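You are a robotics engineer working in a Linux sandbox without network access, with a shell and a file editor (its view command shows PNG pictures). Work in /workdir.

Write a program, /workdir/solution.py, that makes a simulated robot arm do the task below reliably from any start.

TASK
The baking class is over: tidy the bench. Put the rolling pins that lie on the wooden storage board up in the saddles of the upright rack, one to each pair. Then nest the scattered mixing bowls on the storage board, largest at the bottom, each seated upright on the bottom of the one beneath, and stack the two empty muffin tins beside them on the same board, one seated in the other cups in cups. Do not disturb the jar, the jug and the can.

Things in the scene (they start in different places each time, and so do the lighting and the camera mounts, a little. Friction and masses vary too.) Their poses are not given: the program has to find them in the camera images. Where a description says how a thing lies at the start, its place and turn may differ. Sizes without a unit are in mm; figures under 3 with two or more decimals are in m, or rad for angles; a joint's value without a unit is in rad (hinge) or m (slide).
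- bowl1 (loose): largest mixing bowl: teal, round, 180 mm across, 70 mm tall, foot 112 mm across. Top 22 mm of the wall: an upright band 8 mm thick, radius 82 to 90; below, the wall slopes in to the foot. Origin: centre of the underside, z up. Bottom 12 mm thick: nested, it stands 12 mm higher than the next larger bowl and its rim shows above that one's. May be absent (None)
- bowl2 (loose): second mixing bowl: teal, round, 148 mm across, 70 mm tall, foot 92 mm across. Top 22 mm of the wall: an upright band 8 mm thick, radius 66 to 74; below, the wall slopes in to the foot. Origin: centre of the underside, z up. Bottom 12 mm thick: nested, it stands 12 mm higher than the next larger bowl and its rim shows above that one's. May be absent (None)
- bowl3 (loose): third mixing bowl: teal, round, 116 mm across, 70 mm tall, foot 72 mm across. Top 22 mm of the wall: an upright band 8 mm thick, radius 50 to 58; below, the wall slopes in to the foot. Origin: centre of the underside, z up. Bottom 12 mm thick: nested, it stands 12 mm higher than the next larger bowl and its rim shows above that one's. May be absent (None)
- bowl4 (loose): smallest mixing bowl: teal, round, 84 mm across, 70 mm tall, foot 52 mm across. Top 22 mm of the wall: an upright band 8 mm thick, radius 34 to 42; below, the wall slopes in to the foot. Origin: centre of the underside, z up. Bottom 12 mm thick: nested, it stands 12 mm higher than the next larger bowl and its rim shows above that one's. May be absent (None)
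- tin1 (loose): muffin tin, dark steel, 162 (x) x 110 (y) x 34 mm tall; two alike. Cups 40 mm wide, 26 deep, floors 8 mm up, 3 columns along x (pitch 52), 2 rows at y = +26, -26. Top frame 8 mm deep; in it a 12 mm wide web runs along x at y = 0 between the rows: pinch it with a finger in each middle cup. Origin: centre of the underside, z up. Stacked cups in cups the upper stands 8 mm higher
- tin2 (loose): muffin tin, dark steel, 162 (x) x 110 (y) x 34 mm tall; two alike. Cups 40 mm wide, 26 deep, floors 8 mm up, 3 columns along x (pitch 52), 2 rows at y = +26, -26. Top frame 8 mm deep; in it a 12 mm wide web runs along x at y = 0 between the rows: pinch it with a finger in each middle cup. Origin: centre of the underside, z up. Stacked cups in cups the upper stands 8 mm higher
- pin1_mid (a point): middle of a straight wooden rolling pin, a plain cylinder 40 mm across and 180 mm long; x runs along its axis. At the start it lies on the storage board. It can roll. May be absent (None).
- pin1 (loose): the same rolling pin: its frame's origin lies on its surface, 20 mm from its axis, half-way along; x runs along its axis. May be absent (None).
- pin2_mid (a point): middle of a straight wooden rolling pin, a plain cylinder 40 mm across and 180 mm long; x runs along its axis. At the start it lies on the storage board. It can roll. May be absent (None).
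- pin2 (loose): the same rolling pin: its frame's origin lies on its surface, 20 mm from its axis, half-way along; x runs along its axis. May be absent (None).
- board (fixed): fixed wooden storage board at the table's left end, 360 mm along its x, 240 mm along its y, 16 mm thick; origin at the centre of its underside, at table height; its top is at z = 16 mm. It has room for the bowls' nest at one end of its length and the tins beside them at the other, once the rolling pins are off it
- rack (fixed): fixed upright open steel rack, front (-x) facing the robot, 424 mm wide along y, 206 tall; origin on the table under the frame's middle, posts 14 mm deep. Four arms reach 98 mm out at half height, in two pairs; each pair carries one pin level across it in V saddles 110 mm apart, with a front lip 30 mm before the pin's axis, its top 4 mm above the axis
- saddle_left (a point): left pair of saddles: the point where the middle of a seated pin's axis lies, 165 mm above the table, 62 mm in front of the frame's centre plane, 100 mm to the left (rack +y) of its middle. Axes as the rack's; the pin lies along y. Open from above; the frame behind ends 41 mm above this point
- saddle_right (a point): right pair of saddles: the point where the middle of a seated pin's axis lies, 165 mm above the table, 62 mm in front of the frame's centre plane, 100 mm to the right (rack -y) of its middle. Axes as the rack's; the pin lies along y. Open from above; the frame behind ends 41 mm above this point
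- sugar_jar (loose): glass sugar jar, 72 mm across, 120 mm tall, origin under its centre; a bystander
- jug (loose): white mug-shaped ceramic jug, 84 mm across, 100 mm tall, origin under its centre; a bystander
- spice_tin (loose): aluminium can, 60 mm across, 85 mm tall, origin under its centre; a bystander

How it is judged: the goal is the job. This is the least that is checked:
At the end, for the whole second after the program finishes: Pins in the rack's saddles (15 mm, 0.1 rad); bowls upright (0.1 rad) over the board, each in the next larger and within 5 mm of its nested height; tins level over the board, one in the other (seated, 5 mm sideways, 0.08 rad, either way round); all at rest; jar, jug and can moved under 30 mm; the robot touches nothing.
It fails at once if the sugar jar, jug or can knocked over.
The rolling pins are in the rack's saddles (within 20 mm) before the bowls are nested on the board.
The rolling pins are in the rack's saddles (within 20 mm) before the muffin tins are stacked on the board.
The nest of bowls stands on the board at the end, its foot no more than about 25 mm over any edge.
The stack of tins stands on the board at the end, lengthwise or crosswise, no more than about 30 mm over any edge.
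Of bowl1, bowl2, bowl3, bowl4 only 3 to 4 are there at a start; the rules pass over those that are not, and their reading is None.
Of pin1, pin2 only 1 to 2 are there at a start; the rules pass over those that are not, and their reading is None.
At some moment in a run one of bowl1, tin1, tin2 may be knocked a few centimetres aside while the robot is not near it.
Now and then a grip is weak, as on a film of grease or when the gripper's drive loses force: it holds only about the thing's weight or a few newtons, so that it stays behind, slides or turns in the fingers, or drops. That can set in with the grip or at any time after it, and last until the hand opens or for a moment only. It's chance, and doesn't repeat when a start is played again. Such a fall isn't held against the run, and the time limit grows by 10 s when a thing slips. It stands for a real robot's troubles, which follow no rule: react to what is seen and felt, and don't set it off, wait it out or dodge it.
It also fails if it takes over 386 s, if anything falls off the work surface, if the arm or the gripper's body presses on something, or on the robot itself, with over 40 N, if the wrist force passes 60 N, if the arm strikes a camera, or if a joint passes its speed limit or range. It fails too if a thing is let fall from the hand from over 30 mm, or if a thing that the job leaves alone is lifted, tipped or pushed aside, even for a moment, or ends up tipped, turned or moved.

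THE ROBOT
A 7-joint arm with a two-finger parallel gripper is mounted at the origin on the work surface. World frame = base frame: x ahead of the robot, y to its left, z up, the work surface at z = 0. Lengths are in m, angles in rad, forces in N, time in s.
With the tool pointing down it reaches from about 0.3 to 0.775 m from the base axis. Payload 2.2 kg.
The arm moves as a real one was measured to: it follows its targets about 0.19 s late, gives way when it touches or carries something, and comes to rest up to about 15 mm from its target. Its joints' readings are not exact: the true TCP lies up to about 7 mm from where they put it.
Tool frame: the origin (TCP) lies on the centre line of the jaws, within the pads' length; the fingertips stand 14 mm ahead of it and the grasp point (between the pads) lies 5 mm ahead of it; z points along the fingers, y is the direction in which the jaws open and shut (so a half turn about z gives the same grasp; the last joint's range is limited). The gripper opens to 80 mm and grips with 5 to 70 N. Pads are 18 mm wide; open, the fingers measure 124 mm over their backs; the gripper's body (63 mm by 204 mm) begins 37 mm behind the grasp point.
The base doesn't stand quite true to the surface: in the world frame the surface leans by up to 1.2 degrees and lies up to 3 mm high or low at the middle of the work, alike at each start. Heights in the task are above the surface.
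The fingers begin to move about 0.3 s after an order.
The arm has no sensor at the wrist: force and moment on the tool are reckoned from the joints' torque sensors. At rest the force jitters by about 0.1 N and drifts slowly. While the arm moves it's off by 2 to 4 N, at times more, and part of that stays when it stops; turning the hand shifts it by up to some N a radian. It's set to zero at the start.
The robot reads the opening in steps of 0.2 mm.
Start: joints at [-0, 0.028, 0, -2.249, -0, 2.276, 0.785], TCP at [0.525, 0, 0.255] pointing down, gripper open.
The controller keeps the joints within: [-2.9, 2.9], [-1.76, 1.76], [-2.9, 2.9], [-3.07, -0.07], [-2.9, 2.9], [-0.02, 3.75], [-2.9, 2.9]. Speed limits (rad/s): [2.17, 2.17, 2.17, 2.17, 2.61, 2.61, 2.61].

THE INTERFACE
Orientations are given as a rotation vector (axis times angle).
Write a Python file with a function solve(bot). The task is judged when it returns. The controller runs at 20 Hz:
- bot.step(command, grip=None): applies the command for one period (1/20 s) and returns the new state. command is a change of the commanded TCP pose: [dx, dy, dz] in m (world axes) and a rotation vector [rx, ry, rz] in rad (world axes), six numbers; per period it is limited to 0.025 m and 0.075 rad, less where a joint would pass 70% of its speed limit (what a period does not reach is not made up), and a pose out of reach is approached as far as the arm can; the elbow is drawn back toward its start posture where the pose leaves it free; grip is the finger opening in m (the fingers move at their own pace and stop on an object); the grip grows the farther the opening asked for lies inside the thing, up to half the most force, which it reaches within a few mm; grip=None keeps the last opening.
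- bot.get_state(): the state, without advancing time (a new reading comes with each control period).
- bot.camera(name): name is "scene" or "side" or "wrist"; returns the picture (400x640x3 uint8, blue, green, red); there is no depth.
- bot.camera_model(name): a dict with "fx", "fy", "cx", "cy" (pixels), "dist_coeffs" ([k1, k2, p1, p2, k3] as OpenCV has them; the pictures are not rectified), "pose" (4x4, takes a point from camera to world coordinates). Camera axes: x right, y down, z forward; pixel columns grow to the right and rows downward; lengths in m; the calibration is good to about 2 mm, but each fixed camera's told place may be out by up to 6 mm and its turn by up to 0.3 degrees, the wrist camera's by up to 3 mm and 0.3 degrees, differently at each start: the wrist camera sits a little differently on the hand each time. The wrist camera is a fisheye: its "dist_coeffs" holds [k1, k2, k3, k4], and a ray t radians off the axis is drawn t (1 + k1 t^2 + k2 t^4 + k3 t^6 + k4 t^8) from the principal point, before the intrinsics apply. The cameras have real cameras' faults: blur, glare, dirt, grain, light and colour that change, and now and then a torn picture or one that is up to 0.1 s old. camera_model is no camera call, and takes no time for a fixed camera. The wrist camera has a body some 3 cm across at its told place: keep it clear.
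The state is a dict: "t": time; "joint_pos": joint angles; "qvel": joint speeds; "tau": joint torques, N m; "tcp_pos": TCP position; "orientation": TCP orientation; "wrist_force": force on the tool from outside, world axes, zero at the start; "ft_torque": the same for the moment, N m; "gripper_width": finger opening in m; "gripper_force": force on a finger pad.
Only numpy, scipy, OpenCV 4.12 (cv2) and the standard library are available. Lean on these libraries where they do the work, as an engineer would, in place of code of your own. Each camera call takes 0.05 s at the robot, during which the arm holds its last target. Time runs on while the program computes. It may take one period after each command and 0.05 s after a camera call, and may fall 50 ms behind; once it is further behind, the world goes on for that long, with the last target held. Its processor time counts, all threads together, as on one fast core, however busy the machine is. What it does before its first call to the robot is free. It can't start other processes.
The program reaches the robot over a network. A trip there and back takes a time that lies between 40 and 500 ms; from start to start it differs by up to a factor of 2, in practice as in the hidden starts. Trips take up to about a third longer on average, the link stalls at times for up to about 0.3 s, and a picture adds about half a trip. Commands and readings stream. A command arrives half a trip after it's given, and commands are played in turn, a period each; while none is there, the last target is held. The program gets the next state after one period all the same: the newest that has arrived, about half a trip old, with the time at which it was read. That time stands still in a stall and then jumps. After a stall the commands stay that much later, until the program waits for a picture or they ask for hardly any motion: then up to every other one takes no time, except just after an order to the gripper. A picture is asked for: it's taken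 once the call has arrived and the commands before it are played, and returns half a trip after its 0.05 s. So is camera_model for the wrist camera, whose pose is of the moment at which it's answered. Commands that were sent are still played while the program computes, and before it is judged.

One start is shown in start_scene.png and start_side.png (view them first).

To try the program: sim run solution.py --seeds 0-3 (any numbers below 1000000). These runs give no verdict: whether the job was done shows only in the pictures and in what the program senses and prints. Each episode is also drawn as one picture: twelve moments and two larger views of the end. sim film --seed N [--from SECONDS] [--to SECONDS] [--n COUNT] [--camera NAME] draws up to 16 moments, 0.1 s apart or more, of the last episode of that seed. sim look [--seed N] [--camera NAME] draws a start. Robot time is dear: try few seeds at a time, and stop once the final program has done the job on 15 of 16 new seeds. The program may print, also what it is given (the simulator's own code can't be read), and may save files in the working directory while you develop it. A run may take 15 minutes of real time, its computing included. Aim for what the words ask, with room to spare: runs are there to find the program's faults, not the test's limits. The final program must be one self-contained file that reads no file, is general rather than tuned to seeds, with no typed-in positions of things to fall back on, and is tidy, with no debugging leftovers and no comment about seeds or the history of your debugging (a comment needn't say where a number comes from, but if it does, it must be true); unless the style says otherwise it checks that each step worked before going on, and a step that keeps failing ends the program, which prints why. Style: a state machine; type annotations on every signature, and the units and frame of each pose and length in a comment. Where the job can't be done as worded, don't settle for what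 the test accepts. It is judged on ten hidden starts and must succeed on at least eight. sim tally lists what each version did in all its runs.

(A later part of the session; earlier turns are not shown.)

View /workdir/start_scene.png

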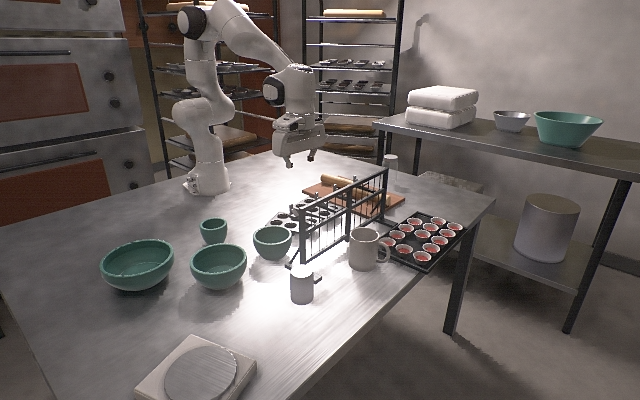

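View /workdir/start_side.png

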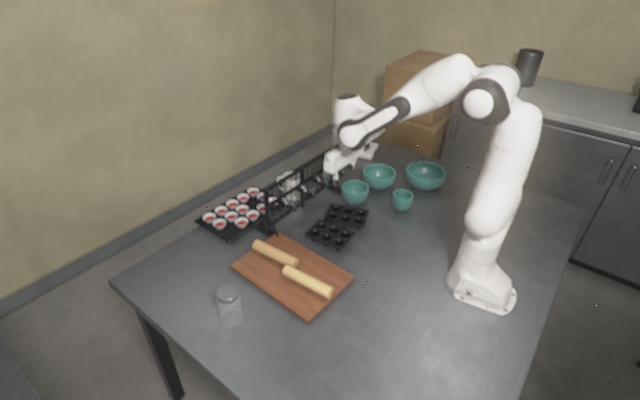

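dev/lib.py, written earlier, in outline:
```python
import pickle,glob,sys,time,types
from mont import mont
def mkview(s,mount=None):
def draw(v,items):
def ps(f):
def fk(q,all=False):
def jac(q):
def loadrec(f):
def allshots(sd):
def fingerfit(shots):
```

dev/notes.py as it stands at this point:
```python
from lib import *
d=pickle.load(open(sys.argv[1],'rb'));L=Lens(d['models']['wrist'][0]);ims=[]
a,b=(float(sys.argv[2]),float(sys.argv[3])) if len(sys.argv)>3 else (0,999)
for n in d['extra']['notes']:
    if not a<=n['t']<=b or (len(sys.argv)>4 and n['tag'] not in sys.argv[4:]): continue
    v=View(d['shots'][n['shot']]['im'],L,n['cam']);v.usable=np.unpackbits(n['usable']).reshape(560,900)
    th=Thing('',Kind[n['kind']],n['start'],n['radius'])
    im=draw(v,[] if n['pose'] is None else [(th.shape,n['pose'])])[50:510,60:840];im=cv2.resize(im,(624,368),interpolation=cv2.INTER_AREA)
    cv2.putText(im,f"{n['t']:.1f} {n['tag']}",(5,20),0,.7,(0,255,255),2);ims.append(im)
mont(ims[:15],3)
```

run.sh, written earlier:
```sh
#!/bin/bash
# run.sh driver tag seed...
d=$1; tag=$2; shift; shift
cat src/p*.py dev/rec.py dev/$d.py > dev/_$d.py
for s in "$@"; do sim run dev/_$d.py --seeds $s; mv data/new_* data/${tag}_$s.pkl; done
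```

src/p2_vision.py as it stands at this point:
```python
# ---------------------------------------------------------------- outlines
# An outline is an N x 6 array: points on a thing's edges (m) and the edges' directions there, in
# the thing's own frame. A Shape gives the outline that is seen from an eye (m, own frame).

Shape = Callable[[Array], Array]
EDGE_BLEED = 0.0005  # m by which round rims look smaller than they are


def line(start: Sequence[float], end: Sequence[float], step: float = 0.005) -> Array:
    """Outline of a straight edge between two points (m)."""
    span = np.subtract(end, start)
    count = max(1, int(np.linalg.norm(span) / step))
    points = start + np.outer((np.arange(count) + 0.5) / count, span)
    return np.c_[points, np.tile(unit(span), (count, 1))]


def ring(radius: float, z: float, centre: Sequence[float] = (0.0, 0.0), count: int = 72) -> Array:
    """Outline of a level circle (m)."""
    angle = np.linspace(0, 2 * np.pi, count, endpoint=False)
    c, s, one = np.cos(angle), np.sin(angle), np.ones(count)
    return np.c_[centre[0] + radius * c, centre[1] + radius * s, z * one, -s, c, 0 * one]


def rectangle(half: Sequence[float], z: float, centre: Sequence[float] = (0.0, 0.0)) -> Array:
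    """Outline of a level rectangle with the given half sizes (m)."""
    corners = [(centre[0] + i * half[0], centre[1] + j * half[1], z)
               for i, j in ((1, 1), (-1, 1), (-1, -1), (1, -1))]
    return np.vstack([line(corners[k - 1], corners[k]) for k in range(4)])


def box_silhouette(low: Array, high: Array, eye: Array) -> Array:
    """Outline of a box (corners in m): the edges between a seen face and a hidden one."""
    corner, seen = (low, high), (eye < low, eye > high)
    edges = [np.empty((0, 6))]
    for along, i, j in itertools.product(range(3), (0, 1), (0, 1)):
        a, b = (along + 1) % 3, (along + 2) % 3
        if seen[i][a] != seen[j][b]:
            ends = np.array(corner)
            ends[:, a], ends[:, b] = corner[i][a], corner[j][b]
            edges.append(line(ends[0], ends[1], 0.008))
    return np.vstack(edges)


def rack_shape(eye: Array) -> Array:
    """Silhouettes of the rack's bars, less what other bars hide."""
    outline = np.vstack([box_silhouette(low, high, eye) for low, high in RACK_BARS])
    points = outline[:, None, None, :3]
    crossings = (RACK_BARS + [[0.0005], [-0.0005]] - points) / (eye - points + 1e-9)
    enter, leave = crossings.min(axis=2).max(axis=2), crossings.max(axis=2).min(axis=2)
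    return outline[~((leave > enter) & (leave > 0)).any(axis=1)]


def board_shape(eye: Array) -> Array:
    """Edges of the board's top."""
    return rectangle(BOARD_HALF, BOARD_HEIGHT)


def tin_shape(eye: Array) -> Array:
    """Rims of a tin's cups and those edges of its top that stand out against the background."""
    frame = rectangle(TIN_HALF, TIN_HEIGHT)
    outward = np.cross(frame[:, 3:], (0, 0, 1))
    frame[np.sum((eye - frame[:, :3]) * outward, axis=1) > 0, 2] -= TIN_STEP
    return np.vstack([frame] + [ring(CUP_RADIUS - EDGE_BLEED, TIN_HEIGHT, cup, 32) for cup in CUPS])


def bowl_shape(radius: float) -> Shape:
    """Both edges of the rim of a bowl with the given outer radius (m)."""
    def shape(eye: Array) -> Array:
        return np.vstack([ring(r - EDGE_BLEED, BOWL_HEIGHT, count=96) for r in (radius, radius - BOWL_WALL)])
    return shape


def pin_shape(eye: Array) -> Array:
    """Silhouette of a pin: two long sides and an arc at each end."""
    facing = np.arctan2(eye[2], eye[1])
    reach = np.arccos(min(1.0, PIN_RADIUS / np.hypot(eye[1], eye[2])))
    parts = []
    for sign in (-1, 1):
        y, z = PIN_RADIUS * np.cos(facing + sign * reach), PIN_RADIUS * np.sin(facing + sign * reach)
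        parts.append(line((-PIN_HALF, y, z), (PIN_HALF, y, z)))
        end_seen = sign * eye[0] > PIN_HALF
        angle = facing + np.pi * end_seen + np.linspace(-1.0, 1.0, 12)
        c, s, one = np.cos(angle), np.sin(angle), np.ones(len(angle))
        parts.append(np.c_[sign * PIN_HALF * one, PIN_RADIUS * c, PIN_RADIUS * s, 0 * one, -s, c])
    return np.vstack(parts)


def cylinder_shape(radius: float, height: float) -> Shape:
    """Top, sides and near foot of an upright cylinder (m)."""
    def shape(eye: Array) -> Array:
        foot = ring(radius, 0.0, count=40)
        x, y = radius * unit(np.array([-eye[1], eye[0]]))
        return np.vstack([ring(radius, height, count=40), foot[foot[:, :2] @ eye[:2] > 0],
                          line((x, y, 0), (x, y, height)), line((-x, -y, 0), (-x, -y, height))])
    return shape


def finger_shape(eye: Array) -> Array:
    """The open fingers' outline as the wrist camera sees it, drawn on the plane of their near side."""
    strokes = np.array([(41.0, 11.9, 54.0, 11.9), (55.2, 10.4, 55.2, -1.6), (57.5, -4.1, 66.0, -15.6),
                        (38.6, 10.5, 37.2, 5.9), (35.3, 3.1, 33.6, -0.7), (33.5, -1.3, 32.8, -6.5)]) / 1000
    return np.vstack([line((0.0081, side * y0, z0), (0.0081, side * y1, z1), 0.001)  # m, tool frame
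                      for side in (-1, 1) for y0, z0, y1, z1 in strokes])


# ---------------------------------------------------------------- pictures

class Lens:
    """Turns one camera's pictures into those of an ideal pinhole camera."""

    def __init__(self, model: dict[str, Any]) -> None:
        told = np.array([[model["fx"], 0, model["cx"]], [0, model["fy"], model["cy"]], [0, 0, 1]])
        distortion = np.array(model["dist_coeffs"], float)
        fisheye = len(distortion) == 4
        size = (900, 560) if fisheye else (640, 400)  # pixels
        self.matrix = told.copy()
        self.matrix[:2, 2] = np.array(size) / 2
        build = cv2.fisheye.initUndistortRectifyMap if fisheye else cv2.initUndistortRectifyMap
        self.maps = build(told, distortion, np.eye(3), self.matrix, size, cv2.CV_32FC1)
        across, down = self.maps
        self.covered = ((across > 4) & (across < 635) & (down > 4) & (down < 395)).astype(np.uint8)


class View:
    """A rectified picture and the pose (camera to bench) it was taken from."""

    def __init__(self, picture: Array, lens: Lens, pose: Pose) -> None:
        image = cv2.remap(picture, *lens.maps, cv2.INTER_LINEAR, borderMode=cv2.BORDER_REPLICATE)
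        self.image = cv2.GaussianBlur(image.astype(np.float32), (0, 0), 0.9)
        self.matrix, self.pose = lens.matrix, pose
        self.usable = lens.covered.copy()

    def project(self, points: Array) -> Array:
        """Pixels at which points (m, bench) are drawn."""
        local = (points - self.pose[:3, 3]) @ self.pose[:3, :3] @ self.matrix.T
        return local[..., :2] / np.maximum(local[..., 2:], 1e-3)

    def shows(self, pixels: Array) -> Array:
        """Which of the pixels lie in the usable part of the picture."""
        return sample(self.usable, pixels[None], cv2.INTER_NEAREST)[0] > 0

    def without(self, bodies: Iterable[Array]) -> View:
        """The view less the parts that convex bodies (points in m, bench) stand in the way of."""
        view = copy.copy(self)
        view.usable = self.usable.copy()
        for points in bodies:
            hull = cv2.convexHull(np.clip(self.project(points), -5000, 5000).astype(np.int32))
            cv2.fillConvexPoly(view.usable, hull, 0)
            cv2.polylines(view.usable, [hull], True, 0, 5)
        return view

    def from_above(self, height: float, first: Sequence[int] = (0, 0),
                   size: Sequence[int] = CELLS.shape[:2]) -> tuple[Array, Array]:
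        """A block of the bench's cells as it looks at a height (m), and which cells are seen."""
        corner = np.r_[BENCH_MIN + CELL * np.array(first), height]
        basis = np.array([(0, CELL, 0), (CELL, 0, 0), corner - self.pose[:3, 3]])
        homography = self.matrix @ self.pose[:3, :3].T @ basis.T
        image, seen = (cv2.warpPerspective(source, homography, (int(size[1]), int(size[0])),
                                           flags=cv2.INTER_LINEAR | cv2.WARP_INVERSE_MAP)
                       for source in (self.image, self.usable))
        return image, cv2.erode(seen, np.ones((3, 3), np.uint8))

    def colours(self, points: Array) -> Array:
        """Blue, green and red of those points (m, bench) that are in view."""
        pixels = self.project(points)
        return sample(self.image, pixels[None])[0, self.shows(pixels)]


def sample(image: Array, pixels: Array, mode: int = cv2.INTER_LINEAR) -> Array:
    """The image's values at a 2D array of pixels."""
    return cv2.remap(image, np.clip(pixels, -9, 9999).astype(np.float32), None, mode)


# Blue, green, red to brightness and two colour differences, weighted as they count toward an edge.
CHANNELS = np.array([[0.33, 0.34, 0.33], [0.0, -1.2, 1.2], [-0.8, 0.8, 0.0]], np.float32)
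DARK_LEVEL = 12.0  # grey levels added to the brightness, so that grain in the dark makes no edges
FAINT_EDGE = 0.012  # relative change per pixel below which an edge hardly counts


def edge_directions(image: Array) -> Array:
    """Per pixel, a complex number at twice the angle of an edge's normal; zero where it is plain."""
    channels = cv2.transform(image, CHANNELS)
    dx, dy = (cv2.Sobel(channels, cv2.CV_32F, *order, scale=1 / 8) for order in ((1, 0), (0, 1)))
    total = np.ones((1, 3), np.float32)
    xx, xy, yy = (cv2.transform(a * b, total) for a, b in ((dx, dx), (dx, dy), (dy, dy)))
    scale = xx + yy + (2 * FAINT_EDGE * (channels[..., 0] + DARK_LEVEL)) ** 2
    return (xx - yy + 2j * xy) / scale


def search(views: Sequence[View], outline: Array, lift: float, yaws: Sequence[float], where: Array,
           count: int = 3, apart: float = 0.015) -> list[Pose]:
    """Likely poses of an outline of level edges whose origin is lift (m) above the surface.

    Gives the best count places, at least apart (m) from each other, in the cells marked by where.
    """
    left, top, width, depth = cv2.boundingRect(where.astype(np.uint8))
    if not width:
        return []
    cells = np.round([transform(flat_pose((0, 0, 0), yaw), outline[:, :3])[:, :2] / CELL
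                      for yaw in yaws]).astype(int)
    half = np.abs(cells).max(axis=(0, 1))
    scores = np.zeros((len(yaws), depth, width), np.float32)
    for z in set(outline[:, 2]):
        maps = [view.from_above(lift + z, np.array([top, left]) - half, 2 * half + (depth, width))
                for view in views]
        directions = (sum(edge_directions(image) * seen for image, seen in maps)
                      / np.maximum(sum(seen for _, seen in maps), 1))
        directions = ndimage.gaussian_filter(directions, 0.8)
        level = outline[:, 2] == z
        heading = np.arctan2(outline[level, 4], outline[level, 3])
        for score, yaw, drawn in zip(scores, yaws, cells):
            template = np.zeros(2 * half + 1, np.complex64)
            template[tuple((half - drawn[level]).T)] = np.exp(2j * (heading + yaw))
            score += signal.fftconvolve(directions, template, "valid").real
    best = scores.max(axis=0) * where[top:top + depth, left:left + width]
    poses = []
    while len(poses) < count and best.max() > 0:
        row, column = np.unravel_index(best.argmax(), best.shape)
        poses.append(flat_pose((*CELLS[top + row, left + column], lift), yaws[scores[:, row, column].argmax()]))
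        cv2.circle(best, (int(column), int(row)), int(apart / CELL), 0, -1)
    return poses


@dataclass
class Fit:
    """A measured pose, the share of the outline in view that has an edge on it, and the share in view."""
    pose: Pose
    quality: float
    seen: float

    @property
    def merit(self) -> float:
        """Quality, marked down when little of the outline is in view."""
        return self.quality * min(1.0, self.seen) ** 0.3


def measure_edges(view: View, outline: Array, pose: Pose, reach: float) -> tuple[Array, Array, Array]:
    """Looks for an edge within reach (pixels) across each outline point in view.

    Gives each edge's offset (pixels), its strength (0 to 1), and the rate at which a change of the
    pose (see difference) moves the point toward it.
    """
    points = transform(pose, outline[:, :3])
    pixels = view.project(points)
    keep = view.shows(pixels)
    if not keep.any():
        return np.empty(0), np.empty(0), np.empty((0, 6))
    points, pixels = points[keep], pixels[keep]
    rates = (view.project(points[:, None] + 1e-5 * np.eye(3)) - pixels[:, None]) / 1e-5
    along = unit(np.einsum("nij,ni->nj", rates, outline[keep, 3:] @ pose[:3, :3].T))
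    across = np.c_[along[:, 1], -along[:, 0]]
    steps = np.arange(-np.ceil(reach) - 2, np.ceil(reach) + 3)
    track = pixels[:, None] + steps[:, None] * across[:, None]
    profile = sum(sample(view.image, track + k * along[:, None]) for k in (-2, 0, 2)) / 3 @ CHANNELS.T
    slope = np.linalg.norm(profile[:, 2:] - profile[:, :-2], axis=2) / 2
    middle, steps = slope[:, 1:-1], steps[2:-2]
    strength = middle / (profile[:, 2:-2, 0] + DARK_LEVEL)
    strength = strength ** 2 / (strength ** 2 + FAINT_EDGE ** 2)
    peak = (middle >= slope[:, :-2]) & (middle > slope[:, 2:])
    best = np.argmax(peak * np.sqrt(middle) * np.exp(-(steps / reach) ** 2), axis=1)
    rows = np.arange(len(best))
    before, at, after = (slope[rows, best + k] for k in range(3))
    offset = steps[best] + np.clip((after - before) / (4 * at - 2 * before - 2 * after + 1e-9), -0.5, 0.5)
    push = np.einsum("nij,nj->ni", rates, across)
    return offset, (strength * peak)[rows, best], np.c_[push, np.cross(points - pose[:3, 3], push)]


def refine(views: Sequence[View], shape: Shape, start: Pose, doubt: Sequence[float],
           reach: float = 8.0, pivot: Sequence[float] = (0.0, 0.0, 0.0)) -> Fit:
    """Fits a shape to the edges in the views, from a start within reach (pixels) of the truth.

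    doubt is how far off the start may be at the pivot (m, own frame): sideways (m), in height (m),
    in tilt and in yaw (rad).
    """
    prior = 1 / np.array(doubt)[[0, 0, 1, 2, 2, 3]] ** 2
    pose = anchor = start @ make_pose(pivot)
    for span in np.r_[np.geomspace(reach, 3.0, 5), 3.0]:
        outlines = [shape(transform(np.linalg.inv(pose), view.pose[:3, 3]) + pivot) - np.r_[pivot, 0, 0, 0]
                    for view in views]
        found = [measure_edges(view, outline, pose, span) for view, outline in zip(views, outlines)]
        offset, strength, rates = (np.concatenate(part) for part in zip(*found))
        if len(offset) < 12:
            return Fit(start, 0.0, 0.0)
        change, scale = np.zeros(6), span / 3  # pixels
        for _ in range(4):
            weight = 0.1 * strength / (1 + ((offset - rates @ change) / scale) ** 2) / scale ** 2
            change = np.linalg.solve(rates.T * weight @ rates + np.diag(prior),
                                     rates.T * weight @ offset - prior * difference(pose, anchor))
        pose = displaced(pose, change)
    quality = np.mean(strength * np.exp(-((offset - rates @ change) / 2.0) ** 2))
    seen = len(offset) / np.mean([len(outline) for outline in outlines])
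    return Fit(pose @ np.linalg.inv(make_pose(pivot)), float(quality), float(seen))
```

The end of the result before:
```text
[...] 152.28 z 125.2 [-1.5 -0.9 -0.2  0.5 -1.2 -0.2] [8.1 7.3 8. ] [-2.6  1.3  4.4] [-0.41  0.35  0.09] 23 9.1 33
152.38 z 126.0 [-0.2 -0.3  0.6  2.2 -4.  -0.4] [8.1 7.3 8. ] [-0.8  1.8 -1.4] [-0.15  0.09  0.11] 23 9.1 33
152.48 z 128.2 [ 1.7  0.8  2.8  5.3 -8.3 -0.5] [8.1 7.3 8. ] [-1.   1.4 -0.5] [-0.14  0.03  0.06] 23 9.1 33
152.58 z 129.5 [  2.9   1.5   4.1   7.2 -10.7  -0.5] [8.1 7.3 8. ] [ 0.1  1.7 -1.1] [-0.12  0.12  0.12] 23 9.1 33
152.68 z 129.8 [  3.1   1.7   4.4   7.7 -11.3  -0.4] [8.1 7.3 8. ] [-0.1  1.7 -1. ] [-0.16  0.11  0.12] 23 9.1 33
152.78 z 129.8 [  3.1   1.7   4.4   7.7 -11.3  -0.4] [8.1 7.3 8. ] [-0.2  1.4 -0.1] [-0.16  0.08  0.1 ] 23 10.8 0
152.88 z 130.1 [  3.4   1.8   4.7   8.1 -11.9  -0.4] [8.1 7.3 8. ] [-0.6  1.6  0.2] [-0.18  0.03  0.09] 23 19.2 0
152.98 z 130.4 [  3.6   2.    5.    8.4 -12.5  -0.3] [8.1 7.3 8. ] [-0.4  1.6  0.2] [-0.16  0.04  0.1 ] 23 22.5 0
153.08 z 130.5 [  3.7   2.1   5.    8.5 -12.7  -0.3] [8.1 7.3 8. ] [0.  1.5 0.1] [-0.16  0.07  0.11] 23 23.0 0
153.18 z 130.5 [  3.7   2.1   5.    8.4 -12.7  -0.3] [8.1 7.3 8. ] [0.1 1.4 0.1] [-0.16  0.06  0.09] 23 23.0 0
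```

```bash
cd /workdir; cat > dev/id.py <<'E'
from lib import *
d=pickle.load(open('data/r_2.pkl','rb'));L=[l for l in d['log'] if l[0] is not None]
q=np.array([l[2]['joint_pos'] for l in L]);qd=np.array([l[2]['qvel'] for l in L]);t=np.array([l[2]['t'] for l in L]);tau=np.array([l[2]['tau'] for l in L])
C=[displaced(*l[0]) for l in L]
# commanded pose in reported frame
P0=fk(q[0]);C0=C[0]
Cm=[]
for c in C:
    dd=(difference(c,C0).reshape(2,3)@BASE[:3,:3]).ravel();Cm.append(displaced(P0,dd))
J=np.array([jac(x) for x in q]);P=[fk(x) for x in q]
pickle.dump((q,qd,t,Cm,J,P,tau,[l[2]['wrist_force'] for l in L],[l[1] for l in L]),open('data/id.pk','wb'))
lag=5
E=np.array([np.linalg.pinv(J[k])@difference(Cm[max(k-lag,0)],P[k]) for k in range(len(L))])
im=np.full((900,1800,3),255,np.uint8)
for j in range(7):
    ox,oy=225+450*(j%4),225+450*(j//4)
    cv2.line(im,(ox-200,oy),(ox+200,oy),(200,200,200));cv2.line(im,(ox,oy-200),(ox,oy+200),(200,200,200))
    for e in(-.02,-.01,.01,.02): cv2.line(im,(ox-200,oy-int(e*6000)),(ox+200,oy-int(e*6000)),(230,230,230))
    for k in range(len(L)):
        if abs(qd[k,j])<.15 and abs(E[k,j])<.035 and np.abs(qd[k]).max()<.25: cv2.circle(im,(ox+int(qd[k,j]*1400),oy-int(E[k,j]*6000)),1,(255,0,0) if L[k][1]>0 else (0,0,255),-1)
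cv2.imwrite('m0.png',im)
E
python3 dev/id.py; python3 dev/notes.py data/r_2.pkl 20 75
```

View /workdir/m0.png

View /workdir/m.png

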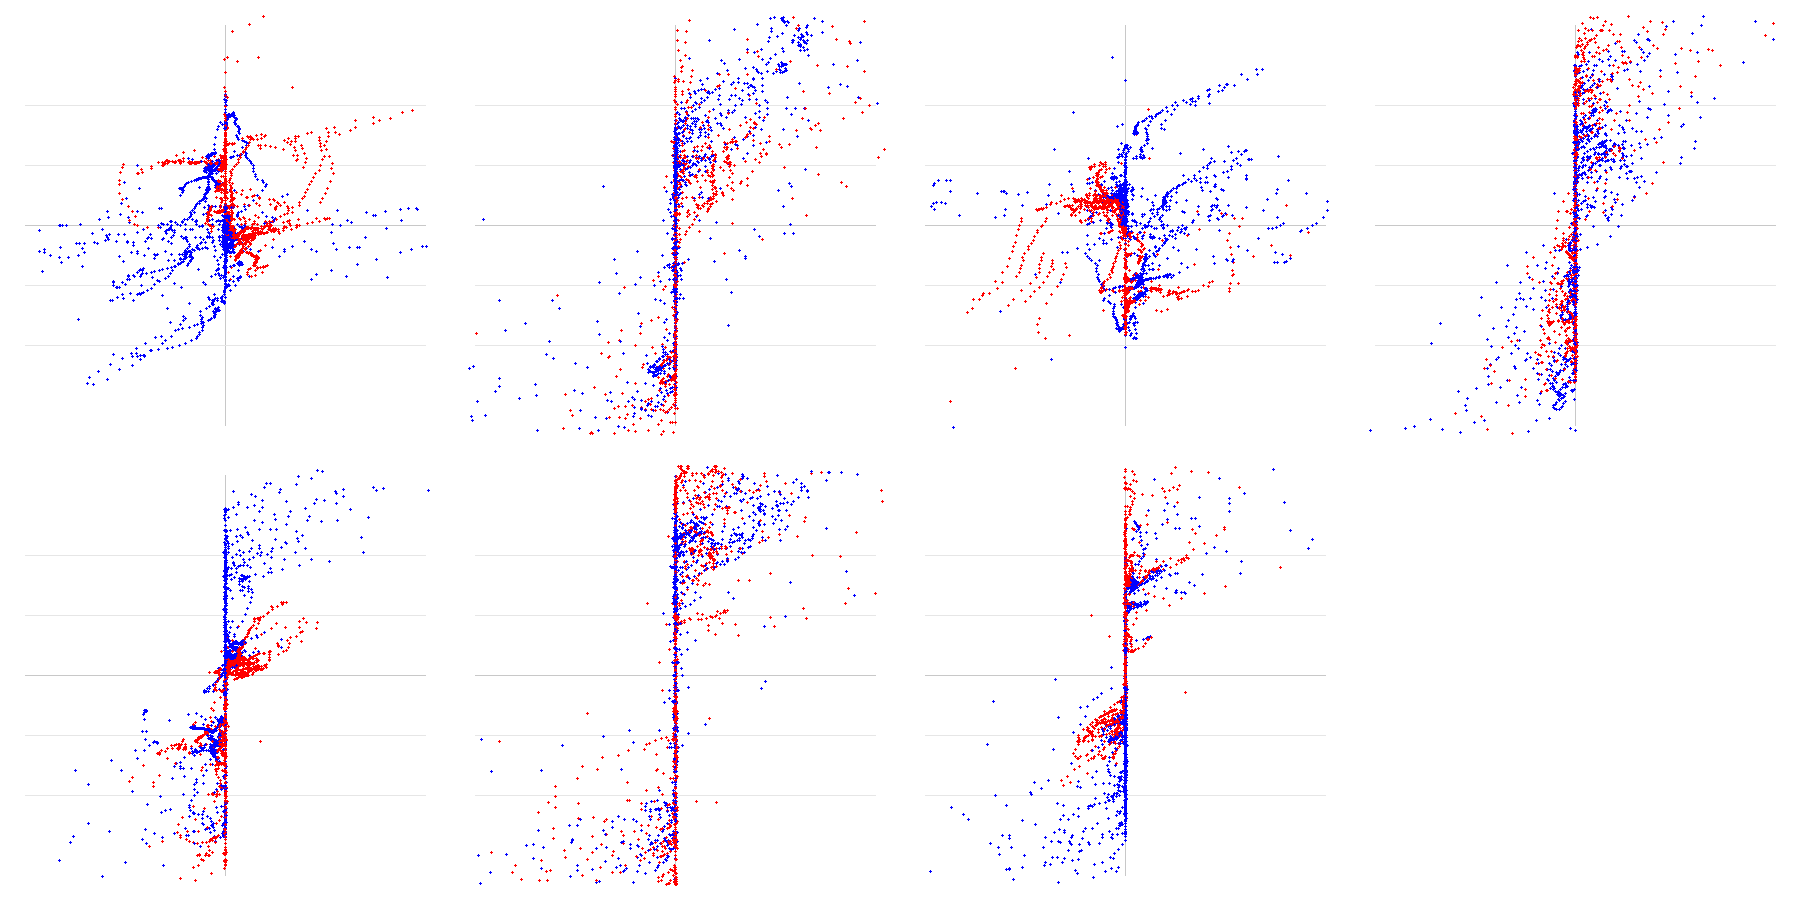

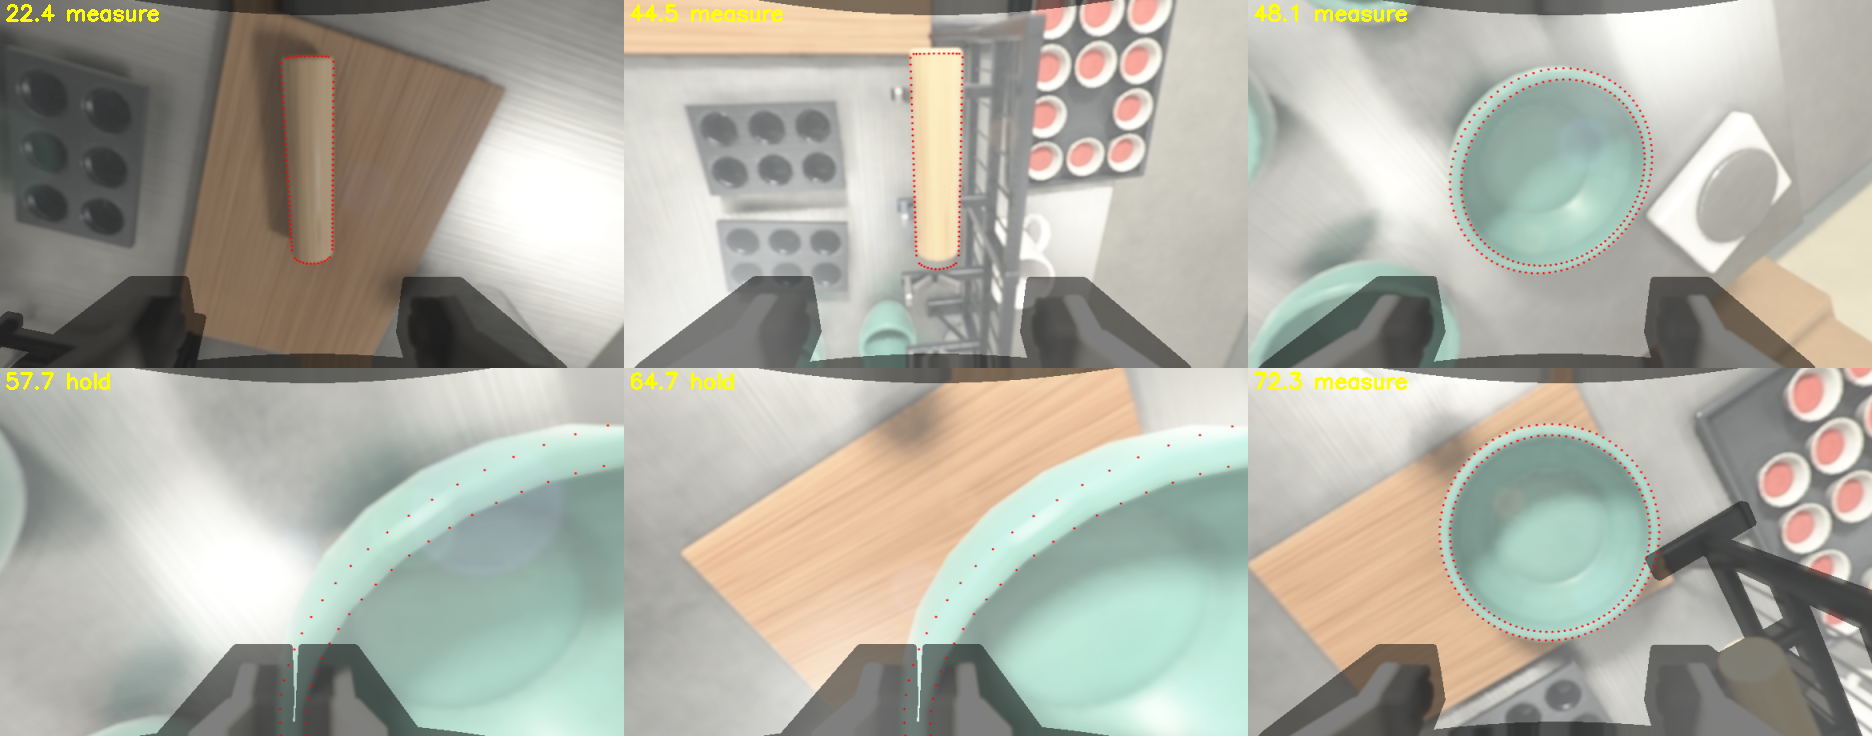

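```bash
cd /workdir; cat > dev/id2.py <<'E'
from lib import *
q,qd,t,Cm,J,P,tau,F,op=pickle.load(open('data/id.pk','rb'));F=np.array(F);op=np.array(op)
N=len(q)
for lag in (3,4,5,6):
  D=np.array([difference(Cm[max(k-lag,0)],P[k]) for k in range(N)])
  E=np.array([np.linalg.pinv(J[k])@D[k] for k in range(N)])
  V=np.einsum('nij,nj->ni',J,qd)
  Vc=np.array([difference(Cm[max(k-lag+1,0)],Cm[max(k-lag-1,0)]) for k in range(N)])*10
  ok=(np.abs(Vc[:,:3]).max(1)<.04)&(np.abs(Vc[:,3:]).max(1)<.1)&(np.abs(V[:,:3]).max(1)<.04)&(np.abs(V[:,3:]).max(1)<.1)&(np.abs(D[:,:3]).max(1)<.025)
  print('lag',lag)
  for j in range(7):
    m=ok&(abs(qd[:,j])>.006)
    A=np.c_[np.sign(qd[:,j]),qd[:,j],-(J[:,:3,j]*D[:,:3]).sum(1),-(J[:,3:,j]*D[:,3:]).sum(1),(J[:,:3,j]*V[:,:3]).sum(1),np.ones(N),tau[:,j],(J[:,:3,j]*F).sum(1)][m]
    y=E[m,j]
    # normalise on the friction term
    B=np.c_[y,-A[:,1:]];x=np.linalg.lstsq(B,A[:,0],rcond=None)[0]
    r=A[:,0]-B@x
    x0=np.linalg.lstsq(A[:,[0,1,5]],y,rcond=None)[0]
    print(j+1,m.sum(),'hyb res',r.std().round(2),x.round(2),'| joint res',((y-A[:,[0,1,5]]@x0).std()/abs(x0[0])).round(2),x0)
E
python3 dev/id2.py
```

```text
lag 3
1 1234 hyb res 0.16 [  -0.49   -2.41 -107.2    -1.14  -36.62   -0.5    -1.08   -1.26] | joint res 2.68 [-0.0031  0.1298  0.0012]
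2 757 hyb res 0.39 [ 43.19   4.9  -96.45   1.67 -29.22  -0.15  -0.    -0.11] | joint res 0.62 [ 0.0167  0.1863 -0.0059]
3 1256 hyb res 0.52 [   9.85  -16.22 -384.41  -29.42   -6.4    -0.19   -0.06    0.04] | joint res 2.09 [-0.0042  0.1059  0.    ]
4 747 hyb res 0.36 [43.39  4.26 86.24 10.45 -8.08 -0.5   0.04 -0.05] | joint res 0.59 [ 0.0139  0.1866 -0.0006]
5 823 hyb res 0.18 [  3.39  -5.57  18.46 -10.94 -11.27   0.41  -0.97   0.37] | joint res 1.8 [ 0.0042  0.2984 -0.0022]
6 816 hyb res 0.25 [19.58 -0.32 72.7   2.51 -9.48  1.11 -0.45 -0.56] | joint res 0.4 [ 0.0234  0.1568 -0.0003]
7 610 hyb res 0.19 [ 7.5  -1.    0.   30.28  0.    0.09 -1.84 -0.  ] | joint res 0.72 [0.0096 0.2851 0.001 ]
lag 4
1 1248 hyb res 0.16 [  -0.62   -2.38 -113.77   -1.24  -37.08   -0.5    -1.09   -1.27] | joint res 2.6 [-0.0031  0.1262  0.0012]
2 763 hyb res 0.37 [ 46.01   5.23 -86.96   1.44 -26.64  -0.15  -0.    -0.14] | joint res 0.57 [ 0.0159  0.1748 -0.0057]
3 1268 hyb res 0.52 [   9.52  -15.98 -392.83  -28.75   -8.59   -0.18   -0.06    0.03] | joint res 2.02 [-0.0042  0.1021 -0.0001]
4 748 hyb res 0.35 [44.39  4.36 91.42 11.29 -8.73 -0.58  0.04 -0.06] | joint res 0.58 [ 0.0138  0.1796 -0.0006]
5 833 hyb res 0.18 [  4.23  -5.32  14.93 -10.88 -10.     0.41  -0.97   0.35] | joint res 1.53 [ 0.0047  0.266  -0.0024]
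6 822 hyb res 0.24 [ 24.28  -0.05  88.41   0.43 -16.04   0.9   -0.37  -0.56] | joint res 0.36 [ 0.0232  0.1333 -0.0003]
7 616 hyb res 0.19 [ 8.43 -0.78  0.   31.16  0.    0.09 -1.81 -0.  ] | joint res 0.67 [0.0098 0.2666 0.0012]
lag 5
1 1271 hyb res 0.16 [  -0.65   -2.41 -120.9    -0.92  -36.68   -0.5    -1.09   -1.27] | joint res 2.57 [-0.0031  0.1212  0.0012]
2 764 hyb res 0.35 [ 48.25   4.89 -68.54   0.97 -21.54  -0.15  -0.    -0.16] | joint res 0.52 [ 0.0154  0.1555 -0.0056]
3 1291 hyb res 0.52 [   9.32  -15.7  -410.31  -27.65  -11.4    -0.17   -0.07    0.01] | joint res 1.99 [-0.0042  0.0968 -0.0001]
4 754 hyb res 0.34 [45.39  4.33 96.19 12.17 -9.49 -0.65  0.05 -0.07] | joint res 0.58 [ 0.0138  0.1704 -0.0006]
5 852 hyb res 0.18 [  5.36  -5.1   14.42 -11.25  -4.62   0.41  -0.97   0.33] | joint res 1.29 [ 0.0053  0.2274 -0.0026]
6 837 hyb res 0.21 [ 27.64   0.16 126.08   1.72 -12.65   0.62  -0.26  -0.61] | joint res 0.33 [ 0.0234  0.1017 -0.0009]
7 628 hyb res 0.17 [10.51  0.25  0.   34.09 -0.    0.08 -1.75 -0.  ] | joint res 0.6 [0.0102 0.2376 0.0013]
lag 6
1 1303 hyb res 0.16 [  -0.39   -2.45 -115.91   -0.23  -33.75   -0.49   -1.08   -1.26] | joint res 2.58 [-0.003   0.1154  0.0012]
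2 777 hyb res 0.33 [ 51.17   4.44 -53.94   0.21 -16.12  -0.13   0.    -0.19] | joint res 0.48 [ 0.0151  0.1343 -0.0059]
3 1320 hyb res 0.52 [   8.91  -15.63 -421.16  -26.54   -8.44   -0.16   -0.07   -0.  ] | joint res 1.97 [-0.0041  0.0906 -0.0002]
4 776 hyb res 0.34 [ 46.51   4.31 103.23  12.69 -10.87  -0.7    0.05  -0.07] | joint res 0.59 [ 0.0137  0.1605 -0.0004]
5 877 hyb res 0.18 [  6.58  -4.77  17.4  -12.2    6.47   0.41  -0.96   0.33] | joint res 1.09 [ 0.0059  0.1858 -0.0027]
6 868 hyb res 0.21 [ 30.29  -0.55 147.18  -0.96 -17.01   0.59  -0.24  -0.61] | joint res 0.32 [ 0.0232  0.0662 -0.001 ]
7 647 hyb res 0.17 [10.95 -0.01 -0.   34.82  0.    0.08 -1.72 -0.  ] | joint res 0.55 [0.0105 0.2077 0.0015]
```

```bash
cd /workdir; cat > dev/idrun.py <<'E'
def jac(q):
    T=BASE;Ts=[]
    for (a,d,al),t in zip(LINKS,q):
        T=T@make_pose((a,0,0),(al,0,0))@flat_pose((0,0,d),t);Ts.append(T)
    p=(T@FLANGE)[:3,3]
    return np.array([np.r_[np.cross(t[:3,2],p-t[:3,3]),t[:3,2]] for t in Ts]).T
def solve(bot):
    bot=Rec(bot);arm=Arm(bot);bot.arm=arm
    arm.move(hand_pose((.5,.38,.26),1.0));arm.wait(2)
    rng=np.random.default_rng(0);G=arm.goal;J=jac(bot.get_state()['joint_pos'])
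    per=np.array([9.1,7.3,11.3,5.9,6.7,4.9,5.3]);amp=np.array([.03,.035,.02,.035,.04,.045,.035])
    for k in range(700):
        arm.step(displaced(G,J@(amp*np.sin(2*np.pi*k*PERIOD/per))),0.0)
    bot.save()
E
dev/run.sh idrun id 3 | head -3
cat > dev/id3.py <<'E'
from lib import *
d=pickle.load(open('data/id_3.pkl','rb'));L=d['log'][-700:]
q=np.array([l[2]['joint_pos'] for l in L]);qd=np.array([l[2]['qvel'] for l in L]);t=np.array([l[2]['t'] for l in L])
C=[displaced(*l[0]) for l in L];P=[tool_pose(x+JOINT_OFFSETS) for x in q];J=np.array([jac(x) for x in q]);N=len(L)
print(t[0],t[-1],np.diff(t).max())
im=np.full((900,1800,3),255,np.uint8)
for lag in (4,5,6,7):
  D=np.array([difference(C[max(k-lag,0)],P[k]) for k in range(N)]);V=np.einsum('nij,nj->ni',J,qd)
  E=np.array([np.linalg.pinv(J[k])@D[k] for k in range(N)])
  print(lag)
  for j in range(7):
    m=abs(qd[:,j])>.008
    B=np.c_[E[:,j],(J[:,:3,j]*D[:,:3]).sum(1),(J[:,3:,j]*D[:,3:]).sum(1),-qd[:,j],-(J[:,:3,j]*V[:,:3]).sum(1),np.ones(N)][m];y=np.sign(qd[m,j])
    x=np.linalg.lstsq(B,y,rcond=None)[0];x0=np.linalg.lstsq(B[:,[0,3,5]],y,rcond=None)[0]
    print(' ',j+1,m.sum(),(y-B@x).std().round(2),x.round(1),'|',(y-B[:,[0,3,5]]@x0).std().round(2),(1/x0[0]).round(4),(x0[1]/x0[0]).round(2))
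    if lag==6:
        ox,oy=225+450*(j%4),225+450*(j//4)
        for e in(-.02,-.01,0,.01,.02): cv2.line(im,(ox-200,oy-int(e*6000)),(ox+200,oy-int(e*6000)),(220,220,220))
        for k in range(N): cv2.circle(im,(ox+int(qd[k,j]*2500),oy-int(E[k,j]*6000)),1,(255,0,0),-1)
cv2.imwrite('m0.png',im)
E
python3 dev/id3.py
```

View /workdir/m0.png

```text
seed 3: ran (40.17 s)
  peaks (forces smoothed over 0.04 s; joint_speed as a share of its limit): {'wrist_N': 1.63, 'joint_speed': 0.24}
seed 3 drawn, picture: /workdir/pics/film_11_3.png
3.75 38.6917 0.125
4
  1 251 0.2 [ 47.  300.3  17.1 -30.8  80.4  -0.4] | 0.38 0.0212 -0.72
  2 397 0.09 [ 37.3 298.1   5.8   6.3  40.3   0.6] | 0.28 0.0422 -1.0
  3 242 0.24 [-67.4 399.1  15.6 -41.2  83.9  -0.4] | 0.37 0.0367 -1.4
  4 417 0.13 [ 18.2 519.5  -3.8   4.3  66.8  -1.6] | 0.37 0.0842 -2.07
  5 324 0.13 [ 29.3  42.7  12.7  -3.4 -17.5   0.4] | 0.17 0.0254 -0.15
  6 358 0.06 [ 23.9 256.5  26.5   4.   76.1   0.1] | 0.22 0.0294 -0.1
  7 354 0.15 [30.6  0.  32.6  5.5 -0.  -0.3] | 0.27 0.0311 -0.34
5
  1 251 0.2 [ 50.7 313.6  17.7 -31.3  67.   -0.5] | 0.37 0.0199 -0.69
  2 397 0.07 [ 40.  290.1   5.8   6.4  21.8   0.6] | 0.28 0.0419 -1.04
  3 242 0.24 [-73.3 395.3  18.1 -41.4  64.2  -0.4] | 0.36 0.0309 -1.17
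  4 417 0.11 [ 19.3 517.7  -5.2   4.2  40.1  -1.6] | 0.38 0.0954 -2.46
  5 324 0.13 [ 29.3  53.3  13.4  -5.1 -12.7   0.4] | 0.16 0.0247 -0.18
  6 358 0.05 [ 24.  231.3  26.4   2.1  44.5   0.1] | 0.22 0.0291 -0.14
  7 354 0.13 [30.6 -0.  36.2  4.1 -0.  -0.3] | 0.27 0.0301 -0.35
6
  1 251 0.2 [ 55.  320.5  18.3 -31.8  50.7  -0.5] | 0.37 0.0187 -0.66
  2 397 0.05 [ 42.3 283.9   5.9   6.1   4.3   0.6] | 0.28 0.0419 -1.08
  3 242 0.24 [-82.3 397.2  21.6 -41.6  45.2  -0.4] | 0.36 0.0255 -0.96
  4 417 0.1 [ 20.1 516.9  -6.5   3.7  14.4  -1.6] | 0.38 0.1138 -3.07
  5 324 0.12 [29.2 65.9 14.2 -6.8 -8.6  0.4] | 0.16 0.024 -0.2
  6 358 0.06 [ 24.4 209.5  26.2   0.2  15.1   0.2] | 0.22 0.029 -0.19
  7 354 0.11 [30.2  0.  39.5  1.9 -0.  -0.3] | 0.27 0.0294 -0.38
7
  1 251 0.2 [ 59.9 324.7  18.8 -32.4  33.1  -0.5] | 0.37 0.0176 -0.64
  2 397 0.05 [ 44.  282.7   6.1   5.4 -12.    0.6] | 0.28 0.0422 -1.14
  3 242 0.24 [-94.1 408.1  26.3 -42.   27.   -0.4] | 0.35 0.0208 -0.77
  4 417 0.1 [ 20.  523.7  -7.5   2.6  -9.6  -1.6] | 0.38 0.1454 -4.07
  5 324 0.12 [29.1 80.7 15.  -8.6 -5.4  0.4] | 0.16 0.0233 -0.23
  6 358 0.07 [ 24.3 190.9  27.1  -1.6 -11.    0.2] | 0.23 0.029 -0.24
  7 354 0.1 [29.5 -0.  42.3 -1.1 -0.  -0.2] | 0.27 0.0289 -0.41
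```

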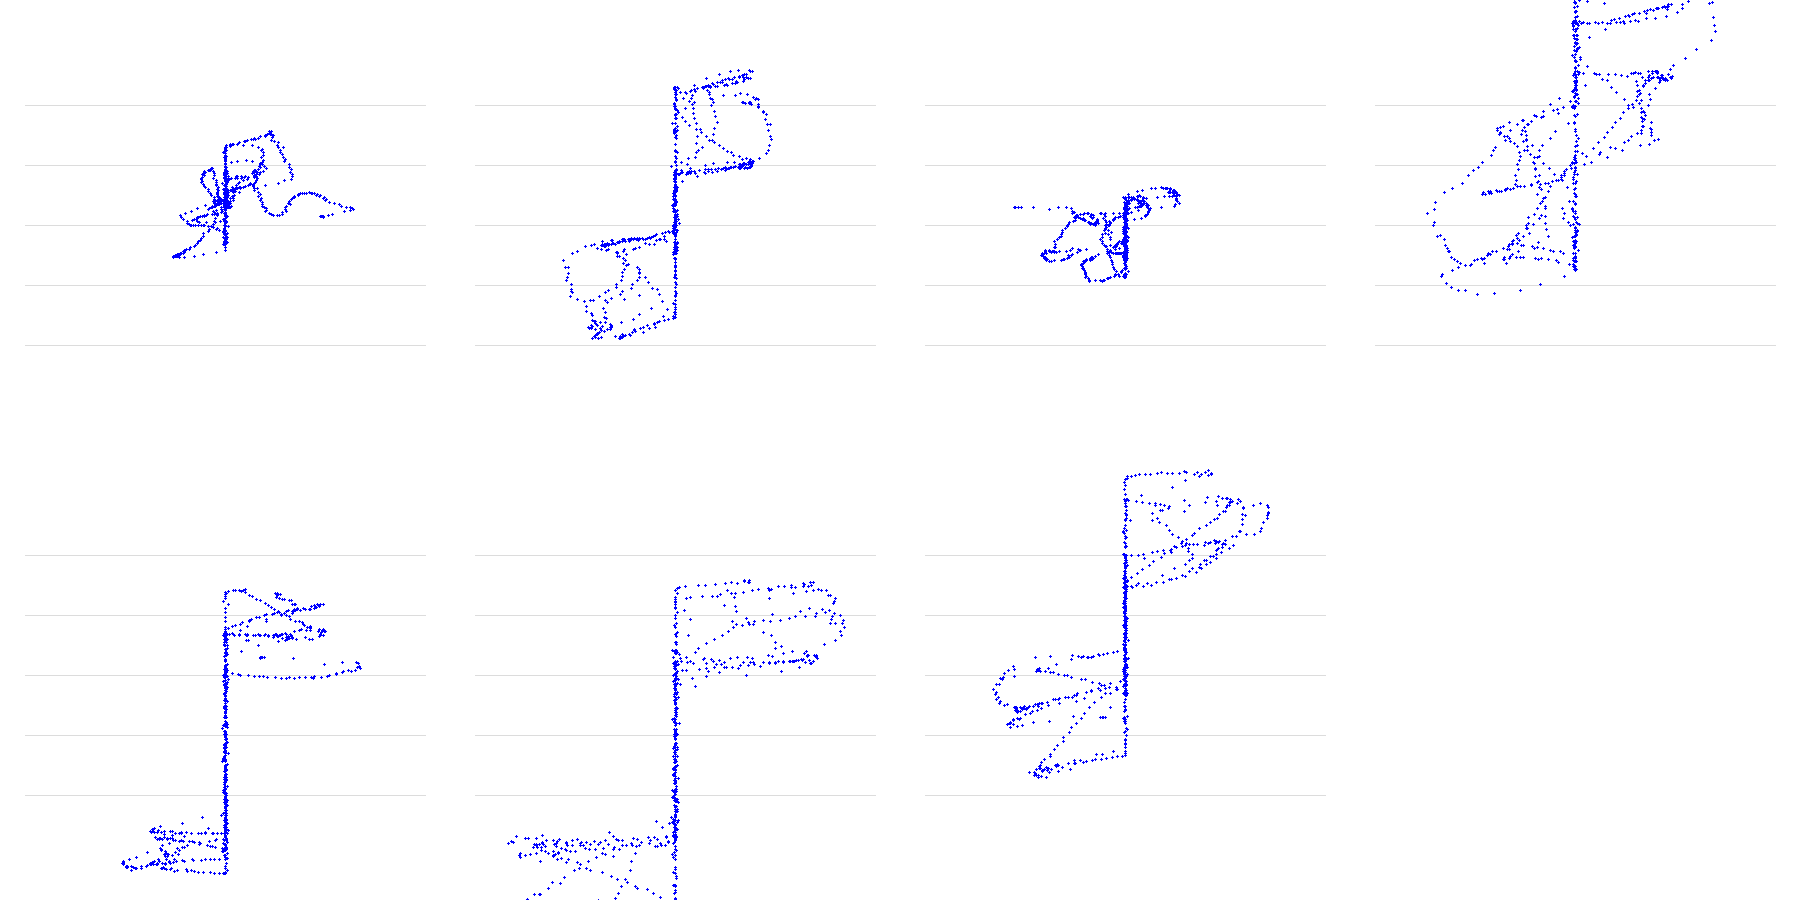

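```bash
cd /workdir; cat >> dev/id3.py <<'E'
from scipy.optimize import least_squares
lag=6
D=np.array([difference(C[max(k-lag,0)],P[k]) for k in range(N)]);V=np.einsum('nij,nj->ni',J,qd)
def model(kq,kx,kr):
    W=1/np.sqrt(kq)
    E=np.array([W*(np.linalg.pinv(J[k]*W)@D[k]) for k in range(N)])
    return E*kq+np.einsum('nij,ni->nj',J,D*np.repeat([kx,kr],3))
def res(T,show=False):
    r=[]
    for j in range(7):
        m=abs(qd[:,j])>.008;y=np.sign(qd[m,j])
        B=np.c_[T[:,j],qd[:,j],(J[:,:3,j]*V[:,:3]).sum(1),np.ones(N)][m]
        x=np.linalg.lstsq(B,y,rcond=None)[0];r.append((y-B@x)*(.3 if j in(0,2) else 1))
        if show: print('  ',j+1,'f',(1/x[0]).round(2),'res',(y-B@x).std().round(2),(x[1:]/x[0]).round(2))
    return np.concatenate(r)
kq0=np.array([40,30,50,25,35,25,10.])
for kx in(400,750): print(kx);res(model(kq0,kx,15),True)
s=least_squares(lambda x:np.r_[res(model(kq0*np.exp(x[:7]),400*np.exp(x[7]),15)),x*.3],np.zeros(8));print(kq0*np.exp(s.x[:7]),400*np.exp(s.x[7]));res(model(kq0*np.exp(s.x[:7]),400*np.exp(s.x[7]),15),True)
E
python3 dev/id3.py | tail -24
```

```text
400
   1 f 1.0 res 0.24 [ 33.1  -57.09  -0.46]
   2 f 1.16 res 0.12 [  7.04 -32.27   0.89]
   3 f 1.75 res 0.27 [ 70.24 -90.17  -0.4 ]
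   4 f 1.48 res 0.2 [ 6.61  5.73 -1.38]
   5 f 1.32 res 0.13 [ 11.19 -40.74   0.46]
   6 f 1.06 res 0.12 [  3.69 -36.73   0.01]
   7 f 0.36 res 0.11 [-0.66  0.   -0.08]
750
   1 f 1.82 res 0.31 [  66.93 -108.33   -0.77]
   2 f 2.04 res 0.15 [ 27.35 -70.04   1.78]
   3 f 2.87 res 0.27 [ 117.18 -154.63   -0.66]
   4 f 2.11 res 0.18 [ 13.17 -19.05  -2.26]
   5 f 1.54 res 0.15 [  17.32 -105.44    0.41]
   6 f 1.65 res 0.2 [ 15.48 -91.98  -0.26]
   7 f 0.36 res 0.11 [-0.66  0.   -0.08]
[ 92.4845 192.9109  20.4819  67.5879 153.3459 193.8271  13.3551] 1249.2184336805324
   1 f 2.79 res 0.24 [  98.37 -186.84   -1.47]
   2 f 4.57 res 0.06 [-28.17  -6.32   2.48]
   3 f 4.6 res 0.28 [ 189.49 -248.06   -1.01]
   4 f 3.32 res 0.15 [-2.17 -7.9  -4.18]
   5 f 3.95 res 0.14 [ 29.61 -21.76   1.52]
   6 f 4.92 res 0.08 [-5.37 74.34  1.48]
   7 f 0.41 res 0.11 [-0.87  0.   -0.11]
```

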